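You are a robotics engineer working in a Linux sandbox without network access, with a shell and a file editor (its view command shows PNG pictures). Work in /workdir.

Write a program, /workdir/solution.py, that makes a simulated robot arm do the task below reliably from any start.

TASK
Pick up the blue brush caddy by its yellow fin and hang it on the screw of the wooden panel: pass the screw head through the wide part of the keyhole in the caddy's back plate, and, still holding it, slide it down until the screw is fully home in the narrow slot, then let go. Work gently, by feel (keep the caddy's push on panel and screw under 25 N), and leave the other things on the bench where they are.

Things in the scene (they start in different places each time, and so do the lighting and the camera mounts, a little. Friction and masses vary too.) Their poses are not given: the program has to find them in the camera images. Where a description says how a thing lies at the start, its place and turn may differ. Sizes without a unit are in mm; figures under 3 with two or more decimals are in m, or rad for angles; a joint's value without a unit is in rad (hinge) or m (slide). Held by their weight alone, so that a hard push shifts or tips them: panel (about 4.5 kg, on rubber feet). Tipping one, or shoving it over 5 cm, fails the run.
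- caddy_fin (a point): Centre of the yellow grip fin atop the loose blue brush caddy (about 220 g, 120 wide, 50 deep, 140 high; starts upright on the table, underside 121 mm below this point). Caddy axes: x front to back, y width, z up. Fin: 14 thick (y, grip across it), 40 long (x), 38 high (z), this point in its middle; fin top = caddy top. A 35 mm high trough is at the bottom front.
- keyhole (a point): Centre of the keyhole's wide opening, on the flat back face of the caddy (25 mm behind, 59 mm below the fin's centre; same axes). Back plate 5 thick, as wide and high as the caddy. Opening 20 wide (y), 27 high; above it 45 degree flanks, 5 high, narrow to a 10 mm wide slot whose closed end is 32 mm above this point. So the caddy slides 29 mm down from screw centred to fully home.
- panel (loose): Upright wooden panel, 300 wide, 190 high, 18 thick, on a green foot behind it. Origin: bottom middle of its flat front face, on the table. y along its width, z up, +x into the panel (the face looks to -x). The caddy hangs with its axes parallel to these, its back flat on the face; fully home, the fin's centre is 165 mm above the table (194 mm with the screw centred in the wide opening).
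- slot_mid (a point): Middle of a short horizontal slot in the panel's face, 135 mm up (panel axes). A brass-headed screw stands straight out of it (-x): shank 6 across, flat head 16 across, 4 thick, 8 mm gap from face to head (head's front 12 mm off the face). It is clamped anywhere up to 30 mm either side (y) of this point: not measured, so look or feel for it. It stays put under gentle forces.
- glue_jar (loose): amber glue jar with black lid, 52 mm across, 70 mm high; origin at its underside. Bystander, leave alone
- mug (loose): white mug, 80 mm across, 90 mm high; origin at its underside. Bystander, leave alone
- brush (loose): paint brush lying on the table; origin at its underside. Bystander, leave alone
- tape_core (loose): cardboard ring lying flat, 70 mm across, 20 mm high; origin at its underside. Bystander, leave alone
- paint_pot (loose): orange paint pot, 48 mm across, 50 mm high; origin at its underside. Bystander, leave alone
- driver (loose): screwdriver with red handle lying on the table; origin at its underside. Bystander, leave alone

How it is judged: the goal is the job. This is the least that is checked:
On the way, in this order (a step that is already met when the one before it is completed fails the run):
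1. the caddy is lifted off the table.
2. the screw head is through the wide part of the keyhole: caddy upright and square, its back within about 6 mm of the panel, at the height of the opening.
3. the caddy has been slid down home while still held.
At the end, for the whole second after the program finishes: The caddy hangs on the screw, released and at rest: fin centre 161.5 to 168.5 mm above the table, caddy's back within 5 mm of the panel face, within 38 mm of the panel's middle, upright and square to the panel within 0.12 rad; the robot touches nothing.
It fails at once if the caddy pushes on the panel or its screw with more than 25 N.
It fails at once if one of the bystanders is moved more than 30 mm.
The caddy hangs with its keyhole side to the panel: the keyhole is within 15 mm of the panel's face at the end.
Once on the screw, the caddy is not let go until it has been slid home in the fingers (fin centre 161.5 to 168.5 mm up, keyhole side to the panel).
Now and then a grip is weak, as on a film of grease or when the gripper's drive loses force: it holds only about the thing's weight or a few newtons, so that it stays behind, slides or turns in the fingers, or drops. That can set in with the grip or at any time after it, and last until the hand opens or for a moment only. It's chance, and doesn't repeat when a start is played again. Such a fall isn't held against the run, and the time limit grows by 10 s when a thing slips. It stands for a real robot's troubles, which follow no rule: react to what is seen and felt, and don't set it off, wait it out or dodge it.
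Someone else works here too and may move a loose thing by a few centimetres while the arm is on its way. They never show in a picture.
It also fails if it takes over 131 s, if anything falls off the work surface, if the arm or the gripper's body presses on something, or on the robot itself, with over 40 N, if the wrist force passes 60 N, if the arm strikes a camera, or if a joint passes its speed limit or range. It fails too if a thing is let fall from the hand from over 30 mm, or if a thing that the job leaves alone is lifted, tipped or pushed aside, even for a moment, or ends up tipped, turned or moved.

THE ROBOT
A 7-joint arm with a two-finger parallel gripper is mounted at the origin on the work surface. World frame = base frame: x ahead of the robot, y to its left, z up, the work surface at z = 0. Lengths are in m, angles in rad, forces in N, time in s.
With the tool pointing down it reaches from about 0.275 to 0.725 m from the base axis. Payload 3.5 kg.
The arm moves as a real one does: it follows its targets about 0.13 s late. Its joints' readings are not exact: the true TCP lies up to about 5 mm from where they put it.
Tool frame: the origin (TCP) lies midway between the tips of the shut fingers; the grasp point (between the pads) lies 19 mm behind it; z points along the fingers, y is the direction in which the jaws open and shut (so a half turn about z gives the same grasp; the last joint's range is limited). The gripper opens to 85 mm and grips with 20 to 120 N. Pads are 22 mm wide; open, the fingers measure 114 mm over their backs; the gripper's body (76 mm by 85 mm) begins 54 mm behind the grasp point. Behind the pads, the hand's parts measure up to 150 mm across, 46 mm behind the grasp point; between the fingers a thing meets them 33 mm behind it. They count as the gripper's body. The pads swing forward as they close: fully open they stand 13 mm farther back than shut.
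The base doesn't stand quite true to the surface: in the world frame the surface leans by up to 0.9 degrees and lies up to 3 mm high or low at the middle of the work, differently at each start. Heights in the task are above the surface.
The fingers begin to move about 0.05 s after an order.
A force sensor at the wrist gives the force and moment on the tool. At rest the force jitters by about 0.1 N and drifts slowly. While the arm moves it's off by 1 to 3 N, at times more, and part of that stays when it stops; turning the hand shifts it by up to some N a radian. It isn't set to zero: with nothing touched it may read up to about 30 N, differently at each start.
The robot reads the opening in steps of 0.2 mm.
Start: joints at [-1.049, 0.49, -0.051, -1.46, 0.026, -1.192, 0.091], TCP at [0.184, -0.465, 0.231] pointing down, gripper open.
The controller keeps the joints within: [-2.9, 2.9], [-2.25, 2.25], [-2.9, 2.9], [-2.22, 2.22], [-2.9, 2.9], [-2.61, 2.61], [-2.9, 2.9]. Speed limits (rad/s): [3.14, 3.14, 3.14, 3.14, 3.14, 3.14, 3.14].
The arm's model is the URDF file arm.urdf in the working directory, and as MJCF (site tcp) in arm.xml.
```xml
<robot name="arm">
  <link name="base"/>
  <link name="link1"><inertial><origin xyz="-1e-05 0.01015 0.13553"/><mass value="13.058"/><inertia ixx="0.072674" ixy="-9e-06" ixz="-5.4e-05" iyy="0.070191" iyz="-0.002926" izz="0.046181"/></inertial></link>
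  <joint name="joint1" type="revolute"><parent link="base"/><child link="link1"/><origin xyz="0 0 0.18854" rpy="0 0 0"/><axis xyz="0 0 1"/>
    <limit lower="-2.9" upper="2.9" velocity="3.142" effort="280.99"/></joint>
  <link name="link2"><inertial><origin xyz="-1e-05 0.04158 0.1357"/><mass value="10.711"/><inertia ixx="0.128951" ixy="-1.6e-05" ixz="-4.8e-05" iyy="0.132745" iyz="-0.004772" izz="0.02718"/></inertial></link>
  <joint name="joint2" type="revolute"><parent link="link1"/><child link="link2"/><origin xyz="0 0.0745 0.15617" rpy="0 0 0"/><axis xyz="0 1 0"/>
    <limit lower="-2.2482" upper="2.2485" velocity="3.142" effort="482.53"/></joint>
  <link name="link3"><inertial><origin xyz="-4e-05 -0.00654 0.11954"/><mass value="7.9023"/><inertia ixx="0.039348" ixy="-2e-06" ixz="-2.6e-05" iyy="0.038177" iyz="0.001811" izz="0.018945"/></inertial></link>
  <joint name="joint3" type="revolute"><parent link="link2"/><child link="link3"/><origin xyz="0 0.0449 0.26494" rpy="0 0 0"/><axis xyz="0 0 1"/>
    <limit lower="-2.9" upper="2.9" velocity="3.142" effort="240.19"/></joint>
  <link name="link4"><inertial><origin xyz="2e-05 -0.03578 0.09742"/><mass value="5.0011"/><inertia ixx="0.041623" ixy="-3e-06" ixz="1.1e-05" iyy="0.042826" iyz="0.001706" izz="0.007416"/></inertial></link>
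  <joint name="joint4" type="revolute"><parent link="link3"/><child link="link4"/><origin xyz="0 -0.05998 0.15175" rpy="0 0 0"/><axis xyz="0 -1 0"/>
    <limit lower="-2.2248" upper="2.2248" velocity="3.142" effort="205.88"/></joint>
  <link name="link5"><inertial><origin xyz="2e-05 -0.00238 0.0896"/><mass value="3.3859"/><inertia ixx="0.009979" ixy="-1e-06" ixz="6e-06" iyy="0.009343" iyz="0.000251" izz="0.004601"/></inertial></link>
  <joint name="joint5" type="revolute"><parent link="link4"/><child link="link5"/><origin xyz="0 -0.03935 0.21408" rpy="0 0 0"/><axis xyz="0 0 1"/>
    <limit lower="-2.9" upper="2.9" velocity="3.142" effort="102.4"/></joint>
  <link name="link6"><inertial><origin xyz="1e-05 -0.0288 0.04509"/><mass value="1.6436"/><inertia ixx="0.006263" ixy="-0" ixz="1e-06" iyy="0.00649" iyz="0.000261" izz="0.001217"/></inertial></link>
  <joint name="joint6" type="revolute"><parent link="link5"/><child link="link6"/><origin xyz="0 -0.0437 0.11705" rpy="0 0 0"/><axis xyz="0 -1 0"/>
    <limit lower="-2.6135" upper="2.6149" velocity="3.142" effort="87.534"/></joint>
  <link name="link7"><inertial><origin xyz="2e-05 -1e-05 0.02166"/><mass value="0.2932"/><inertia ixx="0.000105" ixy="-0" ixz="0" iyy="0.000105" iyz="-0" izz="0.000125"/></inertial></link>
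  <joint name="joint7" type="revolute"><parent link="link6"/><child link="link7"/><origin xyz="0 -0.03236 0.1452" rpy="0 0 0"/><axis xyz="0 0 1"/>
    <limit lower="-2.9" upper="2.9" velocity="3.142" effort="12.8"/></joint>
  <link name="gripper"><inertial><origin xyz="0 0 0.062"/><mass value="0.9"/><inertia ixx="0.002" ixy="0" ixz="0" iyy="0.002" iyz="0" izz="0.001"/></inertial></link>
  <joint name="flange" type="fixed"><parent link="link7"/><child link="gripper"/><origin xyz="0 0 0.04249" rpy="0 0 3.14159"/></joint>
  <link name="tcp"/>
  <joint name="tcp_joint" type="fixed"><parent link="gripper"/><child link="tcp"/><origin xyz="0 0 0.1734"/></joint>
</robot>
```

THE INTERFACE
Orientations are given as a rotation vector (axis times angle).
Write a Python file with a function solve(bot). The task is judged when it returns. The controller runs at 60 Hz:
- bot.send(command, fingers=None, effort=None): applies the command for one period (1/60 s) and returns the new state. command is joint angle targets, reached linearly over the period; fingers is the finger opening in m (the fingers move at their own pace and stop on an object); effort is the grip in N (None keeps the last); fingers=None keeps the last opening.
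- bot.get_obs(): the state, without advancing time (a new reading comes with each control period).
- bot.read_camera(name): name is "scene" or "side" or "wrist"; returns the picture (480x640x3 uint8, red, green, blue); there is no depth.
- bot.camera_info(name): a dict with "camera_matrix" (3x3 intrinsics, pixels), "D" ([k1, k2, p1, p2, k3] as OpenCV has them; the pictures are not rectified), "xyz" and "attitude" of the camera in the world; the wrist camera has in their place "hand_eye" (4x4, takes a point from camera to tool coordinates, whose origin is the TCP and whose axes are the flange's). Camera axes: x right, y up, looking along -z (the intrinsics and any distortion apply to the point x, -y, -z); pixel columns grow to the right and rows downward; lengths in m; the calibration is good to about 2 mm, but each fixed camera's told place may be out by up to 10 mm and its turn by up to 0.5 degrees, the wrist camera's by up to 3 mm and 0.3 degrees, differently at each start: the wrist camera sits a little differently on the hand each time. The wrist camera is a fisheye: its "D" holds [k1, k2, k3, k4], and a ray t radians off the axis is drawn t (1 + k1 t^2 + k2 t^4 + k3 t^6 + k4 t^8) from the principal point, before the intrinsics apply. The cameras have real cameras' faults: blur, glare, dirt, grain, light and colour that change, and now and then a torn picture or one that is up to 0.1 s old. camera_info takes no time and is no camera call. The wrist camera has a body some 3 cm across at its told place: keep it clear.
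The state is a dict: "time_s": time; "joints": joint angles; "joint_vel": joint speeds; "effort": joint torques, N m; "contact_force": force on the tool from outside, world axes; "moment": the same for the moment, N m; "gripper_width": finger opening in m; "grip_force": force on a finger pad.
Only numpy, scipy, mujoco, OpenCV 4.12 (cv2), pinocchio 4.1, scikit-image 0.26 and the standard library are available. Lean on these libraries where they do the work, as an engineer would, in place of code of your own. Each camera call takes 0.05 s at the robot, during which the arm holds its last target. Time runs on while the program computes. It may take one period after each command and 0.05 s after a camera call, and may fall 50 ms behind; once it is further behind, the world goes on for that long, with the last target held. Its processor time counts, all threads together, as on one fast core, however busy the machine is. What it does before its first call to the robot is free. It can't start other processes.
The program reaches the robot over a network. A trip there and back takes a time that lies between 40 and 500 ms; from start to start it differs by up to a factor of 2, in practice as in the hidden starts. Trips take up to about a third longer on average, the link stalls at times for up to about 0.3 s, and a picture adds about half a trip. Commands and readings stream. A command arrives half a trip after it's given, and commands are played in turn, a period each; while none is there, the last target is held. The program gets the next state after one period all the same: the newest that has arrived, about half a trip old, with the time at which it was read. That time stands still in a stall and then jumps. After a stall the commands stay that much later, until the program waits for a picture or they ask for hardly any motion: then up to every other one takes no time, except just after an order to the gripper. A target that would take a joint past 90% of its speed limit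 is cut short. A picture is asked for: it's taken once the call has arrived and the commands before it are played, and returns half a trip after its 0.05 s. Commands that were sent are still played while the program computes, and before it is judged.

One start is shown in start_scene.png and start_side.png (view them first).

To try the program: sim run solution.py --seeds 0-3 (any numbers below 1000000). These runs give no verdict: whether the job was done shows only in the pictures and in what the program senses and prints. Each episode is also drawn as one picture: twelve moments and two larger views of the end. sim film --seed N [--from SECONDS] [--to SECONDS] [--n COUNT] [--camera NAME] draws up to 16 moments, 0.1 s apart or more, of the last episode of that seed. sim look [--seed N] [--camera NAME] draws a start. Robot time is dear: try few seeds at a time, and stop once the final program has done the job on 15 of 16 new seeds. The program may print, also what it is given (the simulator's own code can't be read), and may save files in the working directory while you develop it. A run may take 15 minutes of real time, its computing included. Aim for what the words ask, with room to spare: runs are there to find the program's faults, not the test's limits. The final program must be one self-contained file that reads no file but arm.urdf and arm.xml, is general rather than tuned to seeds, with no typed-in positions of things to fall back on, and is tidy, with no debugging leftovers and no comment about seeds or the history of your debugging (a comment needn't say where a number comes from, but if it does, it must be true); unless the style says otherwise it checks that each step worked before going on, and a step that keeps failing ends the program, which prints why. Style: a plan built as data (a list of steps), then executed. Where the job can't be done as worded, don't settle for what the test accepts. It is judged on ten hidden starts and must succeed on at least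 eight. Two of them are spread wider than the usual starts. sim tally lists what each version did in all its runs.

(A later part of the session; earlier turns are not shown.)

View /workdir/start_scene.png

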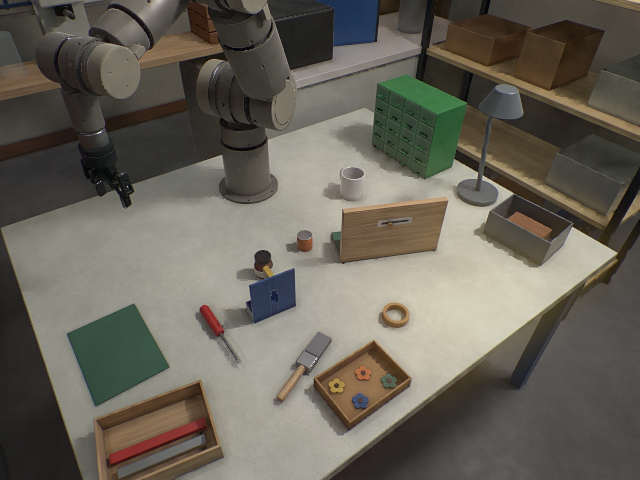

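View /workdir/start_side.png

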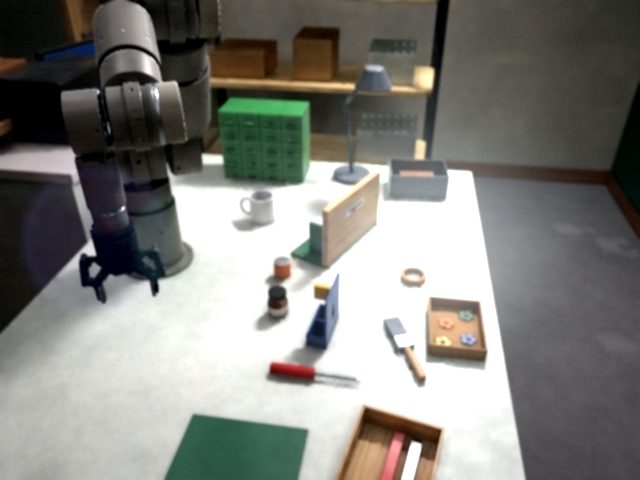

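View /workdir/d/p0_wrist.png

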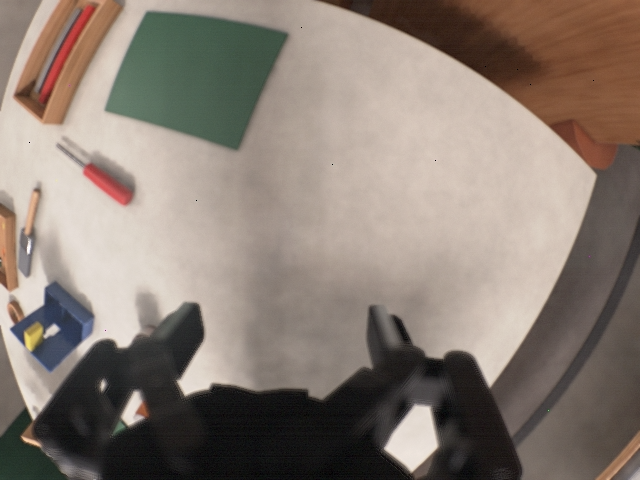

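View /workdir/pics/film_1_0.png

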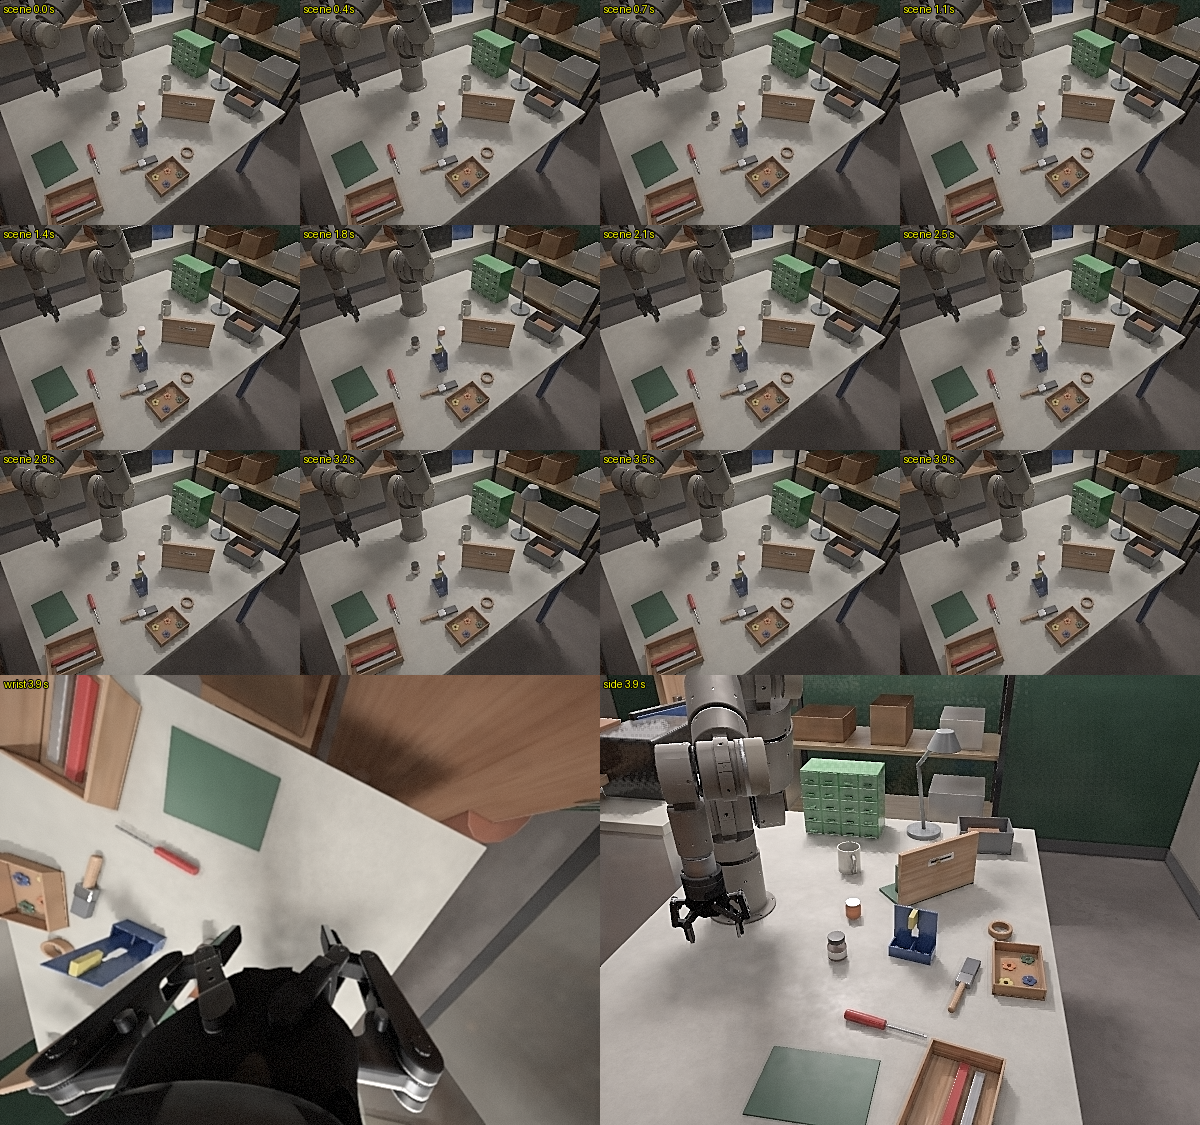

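```bash
cd /workdir; cat > base.py <<'E'
import numpy as np, cv2, mujoco
from scipy.spatial.transform import Rotation as Rot
M=mujoco.MjModel.from_xml_path('arm.xml'); D=mujoco.MjData(M)
def fk(q):
    D.qpos[:]=q; mujoco.mj_kinematics(M,D)
    T=np.eye(4); T[:3,:3]=D.site_xmat[0].reshape(3,3); T[:3,3]=D.site_xpos[0]; return T
def jac():
    mujoco.mj_comPos(M,D); J=np.zeros((6,7)); mujoco.mj_jacSite(M,D,J[:3],J[3:],0); return J
def ik(T,q,q3=0,n=50):
    q=q.copy()
    for i in range(n):
        F=fk(q); e=np.r_[T[:3,3]-F[:3,3],Rot.from_matrix(T[:3,:3]@F[:3,:3].T).as_rotvec(),q3-q[2]]
        if np.abs(e).max()<1e-6:break
        J=np.vstack([jac(),np.eye(7)[2]]); d=np.linalg.solve(J.T@J+1e-5*np.eye(7),J.T@e)
        q+=d*min(1,.3/np.abs(d).max())
    return q
def down(p,yaw,tilt=0):
    T=np.eye(4); T[:3,:3]=(Rot.from_euler('z',yaw)*Rot.from_euler('x',np.pi)*Rot.from_euler('y',tilt)).as_matrix(); T[:3,3]=p; return T
E
python - <<'E'
from base import *
np.set_printoptions(precision=3,suppress=True)
q0=np.array([-1.049, 0.49, -0.051, -1.46, 0.026, -1.192, 0.091]); print(fk(q0))
R=Rot.from_rotvec([0.764 , 0.3682, 0.8716]).as_matrix(); c=np.array([ 1.2247, -0.5936,  0.9755])
def bp(u,v,z):
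    d=R@[(u-322)/460.8,-(v-240)/460.8,-1]; return c+d*(z-c[2])/d[2]
for n,u,v,z in [('fin1',326,279,.12),('fin2',315,295,.12),('fin6',315,246,.12),('p1a',385,265,0),('p1b',472,243,0),('p2a',333,246,0),('p2b',436,250,0),('p4a',349,254,0),('p4b',452,263,0),('p6a',311,237,0),('p6b',409,236,0),('tray',375,342,.03),('tray',410,380,.03),('lamp',500,100,.35),('lampb',477,192,0),('bin',487,215,0.06),('tape',395,315,0),('cab',425,178,0),('pot',305,245,0)]: print(n,bp(u,v,z))
for yaw in (0,1,2,2.8,3.14):
  for q3 in (-.6,0,.6):
    q=q0.copy();q[0]=0;q[6]=-yaw
    print(yaw,q3,ik(down([.52,-.1,.11],yaw),q,q3))
E
```

```text
[[ 0.367 -0.93   0.     0.184]
 [-0.93  -0.367 -0.    -0.465]
 [ 0.    -0.    -1.     0.231]
 [ 0.     0.     0.     1.   ]]
fin1 [ 0.62  -0.111  0.12 ]
fin2 [ 0.645 -0.164  0.12 ]
fin6 [ 0.508 -0.062  0.12 ]
p1a [ 0.595  0.129 -0.   ]
p1b [0.687 0.41  0.   ]
p2a [0.44  0.057 0.   ]
p2b [ 0.641  0.297 -0.   ]
p4a [ 0.496  0.074 -0.   ]
p4b [0.707 0.294 0.   ]
p6a [0.367 0.027 0.   ]
p6b [0.547 0.276 0.   ]
tray [ 0.791 -0.09   0.03 ]
tray [ 0.915 -0.095  0.03 ]
lamp [0.525 0.61  0.35 ]
lampb [0.527 0.632 0.   ]
bin [0.665 0.487 0.06 ]
tape [0.746 0.025 0.   ]
cab [0.359 0.547 0.   ]
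pot [ 0.386 -0.009  0.   ]
0 -0.6 [ 0.201  0.957 -0.6   -1.281  0.555 -1.068 -0.465]
0 0 [-0.084  0.678  0.    -1.535  0.    -0.929 -0.084]
0 0.6 [-0.506  0.539  0.6   -1.806 -0.375 -0.913  0.261]
1 -0.6 [ 0.201  0.957 -0.6   -1.281  0.555 -1.068 -1.465]
1 0 [-0.084  0.678  0.    -1.535  0.    -0.929 -1.084]
1 0.6 [-0.506  0.539  0.6   -1.806 -0.375 -0.913 -0.739]
2 -0.6 [ 0.201  0.957 -0.6   -1.281  0.555 -1.068 -2.465]
2 0 [-0.084  0.678  0.    -1.535  0.    -0.929 -2.084]
2 0.6 [-0.506  0.539  0.6   -1.806 -0.375 -0.913 -1.739]
2.8 -0.6 [ 0.201  0.957 -0.6   -1.281  0.555 -1.068 -3.265]
2.8 0 [-0.084  0.678  0.    -1.535  0.    -0.929 -2.884]
2.8 0.6 [-0.506  0.539  0.6   -1.806 -0.375 -0.913 -2.539]
3.14 -0.6 [ 0.201  0.957 -0.6   -1.281  0.555 -1.068 -3.605]
3.14 0 [-0.084  0.678  0.    -1.535  0.    -0.929 -3.224]
3.14 0.6 [-0.506  0.539  0.6   -1.806 -0.375 -0.913 -2.879]
```

```bash
cd /workdir; cat > p1.py <<'E'
import numpy as np, cv2, pickle, time, os, sys
sys.path.insert(0,'/workdir')
from base import *
def solve(bot):
    rec=[]; log=[]
    S={'q':np.array(bot.get_obs()['joints'])}
    def send(q):
        o=bot.send(q); S['q']=q; log.append((q,o)); return o
    def snap(n,tag):
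        im=bot.read_camera(n); o=send(S['q']); rec.append(dict(n=n,tag=tag,im=im,info=bot.camera_info(n),q=o['joints'],qc=S['q'],t=o['time_s'])); return im
    def go(T,q7=None):
        q0=S['q']; g=q0.copy()
        if q7 is not None: g[6]=q7
        q1=ik(T,g); n=int(60*max(1,np.abs(q1-q0).max()/.9))
        for i in range(1,n+1):
            s=i/n; s=s**3*(10-15*s+6*s*s); send(q0+(q1-q0)*s)
        for i in range(25): send(q1)
    im=snap('scene','start'); snap('side','start')
    go(down([.25,-.42,.33],-1.1))
    go(down([.55,-.08,.33],-.3)); snap('wrist','over')
    go(down([.58,-.11,.22],-.3)); snap('wrist','c0')
    go(down([.58,-.11,.22],1.5)); snap('wrist','c1')
    go(down([.58,-.11,.22],-1.9)); snap('wrist','c2')
    go(down([.62,.0,.3],-.5))
    go(down([.62,.13,.3],-.5)); snap('wrist','p0')
    go(down([.68,.12,.26],-.5,-.4)); snap('wrist','p1');snap('scene','p1')
    pickle.dump((rec,log),open(f'd/p1_{int(time.time()*1000)}.pkl','wb'))
E
time sim run p1.py --seeds 1,2,5,6; ls d
```

```text
seed 1: ran (21.9 s)
  peaks (forces smoothed over 0.04 s; joint_speed as a share of its limit): {'wrist_N': 3.18, 'joint_speed': 0.53}
seed 2: ran (22.15 s)
  peaks (forces smoothed over 0.04 s; joint_speed as a share of its limit): {'wrist_N': 3.22, 'joint_speed': 0.53}
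seed 5: ran (21.68 s)
  peaks (forces smoothed over 0.04 s; joint_speed as a share of its limit): {'wrist_N': 3.7, 'joint_speed': 0.51}
seed 6: ran (21.28 s)
  peaks (forces smoothed over 0.04 s; joint_speed as a share of its limit): {'wrist_N': 3.27, 'joint_speed': 0.53}
seed 1 drawn, picture: /workdir/pics/film_5_1.png
seed 2 drawn, picture: /workdir/pics/film_5_2.png
seed 5 drawn, picture: /workdir/pics/film_5_5.png
seed 6 drawn, picture: /workdir/pics/film_5_6.png
4 run
p0_scene.png
p0_side.png
p0_wrist.png
p1_1799214155047.pkl
p1_1799214156266.pkl
p1_1799214156390.pkl
p1_1799214156425.pkl

real	0m24.611s
user	0m0.025s
sys	0m0.004s
```

```bash
cd /workdir; python - <<'E'
import pickle,glob,cv2,numpy as np
for k,f in enumerate(sorted(glob.glob('d/p1_*.pkl'))):
    rec,log=pickle.load(open(f,'rb'))
    I=[r['im'][:,:,::-1] for r in rec]
    print([r['t'] for r in rec], rec[0]['info'],rec[1]['info'],rec[2]['info'])
    cv2.imwrite(f'm{k}.png',np.vstack([np.hstack(I[:3]),np.hstack(I[3:6]),np.hstack(I[6:9])]))
E
```

View /workdir/m0.png

View /workdir/m1.png

View /workdir/m2.png

View /workdir/m3.png

```text
[0.5, 1.0667, 4.4167, 6.375, 9.2833, 13.6167, 17.5167, 19.4917, 20.0583] {'camera_matrix': array([[460.74666667,   0.        , 322.04      ],
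       [  0.        , 460.88666667, 240.05333333],
       [  0.        ,   0.        ,   1.        ]]), 'D': array([0., 0., 0., 0., 0.]), 'xyz': array([ 1.23291004, -0.60749914,  0.95344213]), 'attitude': array([0.77767771, 0.36289242, 0.87824211])} {'camera_matrix': array([[536.05,   0.  , 319.5 ],
       [  0.  , 536.05, 239.5 ],
       [  0.  ,   0.  ,   1.  ]]), 'D': array([0., 0., 0., 0., 0.]), 'xyz': array([ 0.66290743, -1.21591593,  0.87613125]), 'attitude': array([1.00918219, 0.08446356, 0.11259715])} {'camera_matrix': array([[299.9  ,   0.   , 322.62 ],
       [  0.   , 299.96 , 251.208],
       [  0.   ,   0.   ,   1.   ]]), 'D': array([-2.25e-02,  9.90e-04, -1.69e-03, -3.00e-05]), 'hand_eye': array([[-1.50178524e-04,  9.57313141e-01,  2.89052810e-01,
         7.33143215e-02],
       [ 9.99999368e-01, -1.78280576e-04,  1.11000051e-03,
         2.12708343e-02],
       [ 1.11415058e-03,  2.89052794e-01, -9.57312509e-01,
        -1.43684688e-01],
       [ 0.00000000e+00,  0.00000000e+00,  0.00000000e+00,
         1.00000000e+00]])}
[0.4167, 0.9167, 4.3667, 6.425, 9.4333, 13.6833, 17.5167, 19.6, 20.2167] {'camera_matrix': array([[460.74666667,   0.        , 322.04      ],
       [  0.        , 460.88666667, 240.05333333],
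       [  0.        ,   0.        ,   1.        ]]), 'D': array([0., 0., 0., 0., 0.]), 'xyz': array([ 1.24048779, -0.60496024,  0.92665218]), 'attitude': array([0.79043371, 0.38260287, 0.84739883])} {'camera_matrix': array([[536.05,   0.  , 319.5 ],
       [  0.  , 536.05, 239.5 ],
       [  0.  ,   0.  ,   1.  ]]), 'D': array([0., 0., 0., 0., 0.]), 'xyz': array([ 0.69281775, -1.20009113,  0.88306653]), 'attitude': array([0.98256623, 0.1005364 , 0.1039023 ])} {'camera_matrix': array([[299.9  ,   0.   , 322.62 ],
       [  0.   , 299.96 , 251.208],
       [  0.   ,   0.   ,   1.   ]]), 'D': array([-2.25e-02,  9.90e-04, -1.69e-03, -3.00e-05]), 'hand_eye': array([[-1.50178524e-04,  9.57313141e-01,  2.89052810e-01,
         7.33135371e-02],
       [ 9.99999368e-01, -1.78280576e-04,  1.11000051e-03,
         2.12684920e-02],
       [ 1.11415058e-03,  2.89052794e-01, -9.57312509e-01,
        -1.43684127e-01],
       [ 0.00000000e+00,  0.00000000e+00,  0.00000000e+00,
         1.00000000e+00]])}
[0.3667, 0.8833, 4.1917, 6.1333, 9.0833, 13.3417, 17.3417, 19.2333, 19.7167] {'camera_matrix': array([[460.74666667,   0.        , 322.04      ],
       [  0.        , 460.88666667, 240.05333333],
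       [  0.        ,   0.        ,   1.        ]]), 'D': array([0., 0., 0., 0., 0.]), 'xyz': array([ 1.23734441, -0.590431  ,  0.96274884]), 'attitude': array([0.76931897, 0.37815375, 0.85984233])} {'camera_matrix': array([[536.05,   0.  , 319.5 ],
       [  0.  , 536.05, 239.5 ],
       [  0.  ,   0.  ,   1.  ]]), 'D': array([0., 0., 0., 0., 0.]), 'xyz': array([ 0.69013329, -1.21272474,  0.88342617]), 'attitude': array([1.00424879, 0.07174794, 0.17134195])} {'camera_matrix': array([[299.9  ,   0.   , 322.62 ],
       [  0.   , 299.96 , 251.208],
       [  0.   ,   0.   ,   1.   ]]), 'D': array([-2.25e-02,  9.90e-04, -1.69e-03, -3.00e-05]), 'hand_eye': array([[-1.50178524e-04,  9.57313141e-01,  2.89052810e-01,
         7.33131697e-02],
       [ 9.99999368e-01, -1.78280576e-04,  1.11000051e-03,
         2.12680274e-02],
       [ 1.11415058e-03,  2.89052794e-01, -9.57312509e-01,
        -1.43683986e-01],
       [ 0.00000000e+00,  0.00000000e+00,  0.00000000e+00,
         1.00000000e+00]])}
[0.3917, 1.0083, 4.4, 6.4083, 9.4917, 13.8, 17.75, 19.9, 20.5167] {'camera_matrix': array([[460.74666667,   0.        , 322.04      ],
       [  0.        , 460.88666667, 240.05333333],
       [  0.        ,   0.        ,   1.        ]]), 'D': array([0., 0., 0., 0., 0.]), 'xyz': array([ 1.23990083, -0.58606286,  0.955114  ]), 'attitude': array([0.7551649 , 0.38147166, 0.86920383])} {'camera_matrix': array([[536.05,   0.  , 319.5 ],
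       [  0.  , 536.05, 239.5 ],
       [  0.  ,   0.  ,   1.  ]]), 'D': array([0., 0., 0., 0., 0.]), 'xyz': array([ 0.67684264, -1.20379711,  0.8947778 ]), 'attitude': array([0.97529462, 0.05529852, 0.14587743])} {'camera_matrix': array([[299.9  ,   0.   , 322.62 ],
       [  0.   , 299.96 , 251.208],
       [  0.   ,   0.   ,   1.   ]]), 'D': array([-2.25e-02,  9.90e-04, -1.69e-03, -3.00e-05]), 'hand_eye': array([[-1.50178524e-04,  9.57313141e-01,  2.89052810e-01,
         7.33143119e-02],
       [ 9.99999368e-01, -1.78280576e-04,  1.11000051e-03,
         2.12729058e-02],
       [ 1.11415058e-03,  2.89052794e-01, -9.57312509e-01,
        -1.43685088e-01],
       [ 0.00000000e+00,  0.00000000e+00,  0.00000000e+00,
         1.00000000e+00]])}
```

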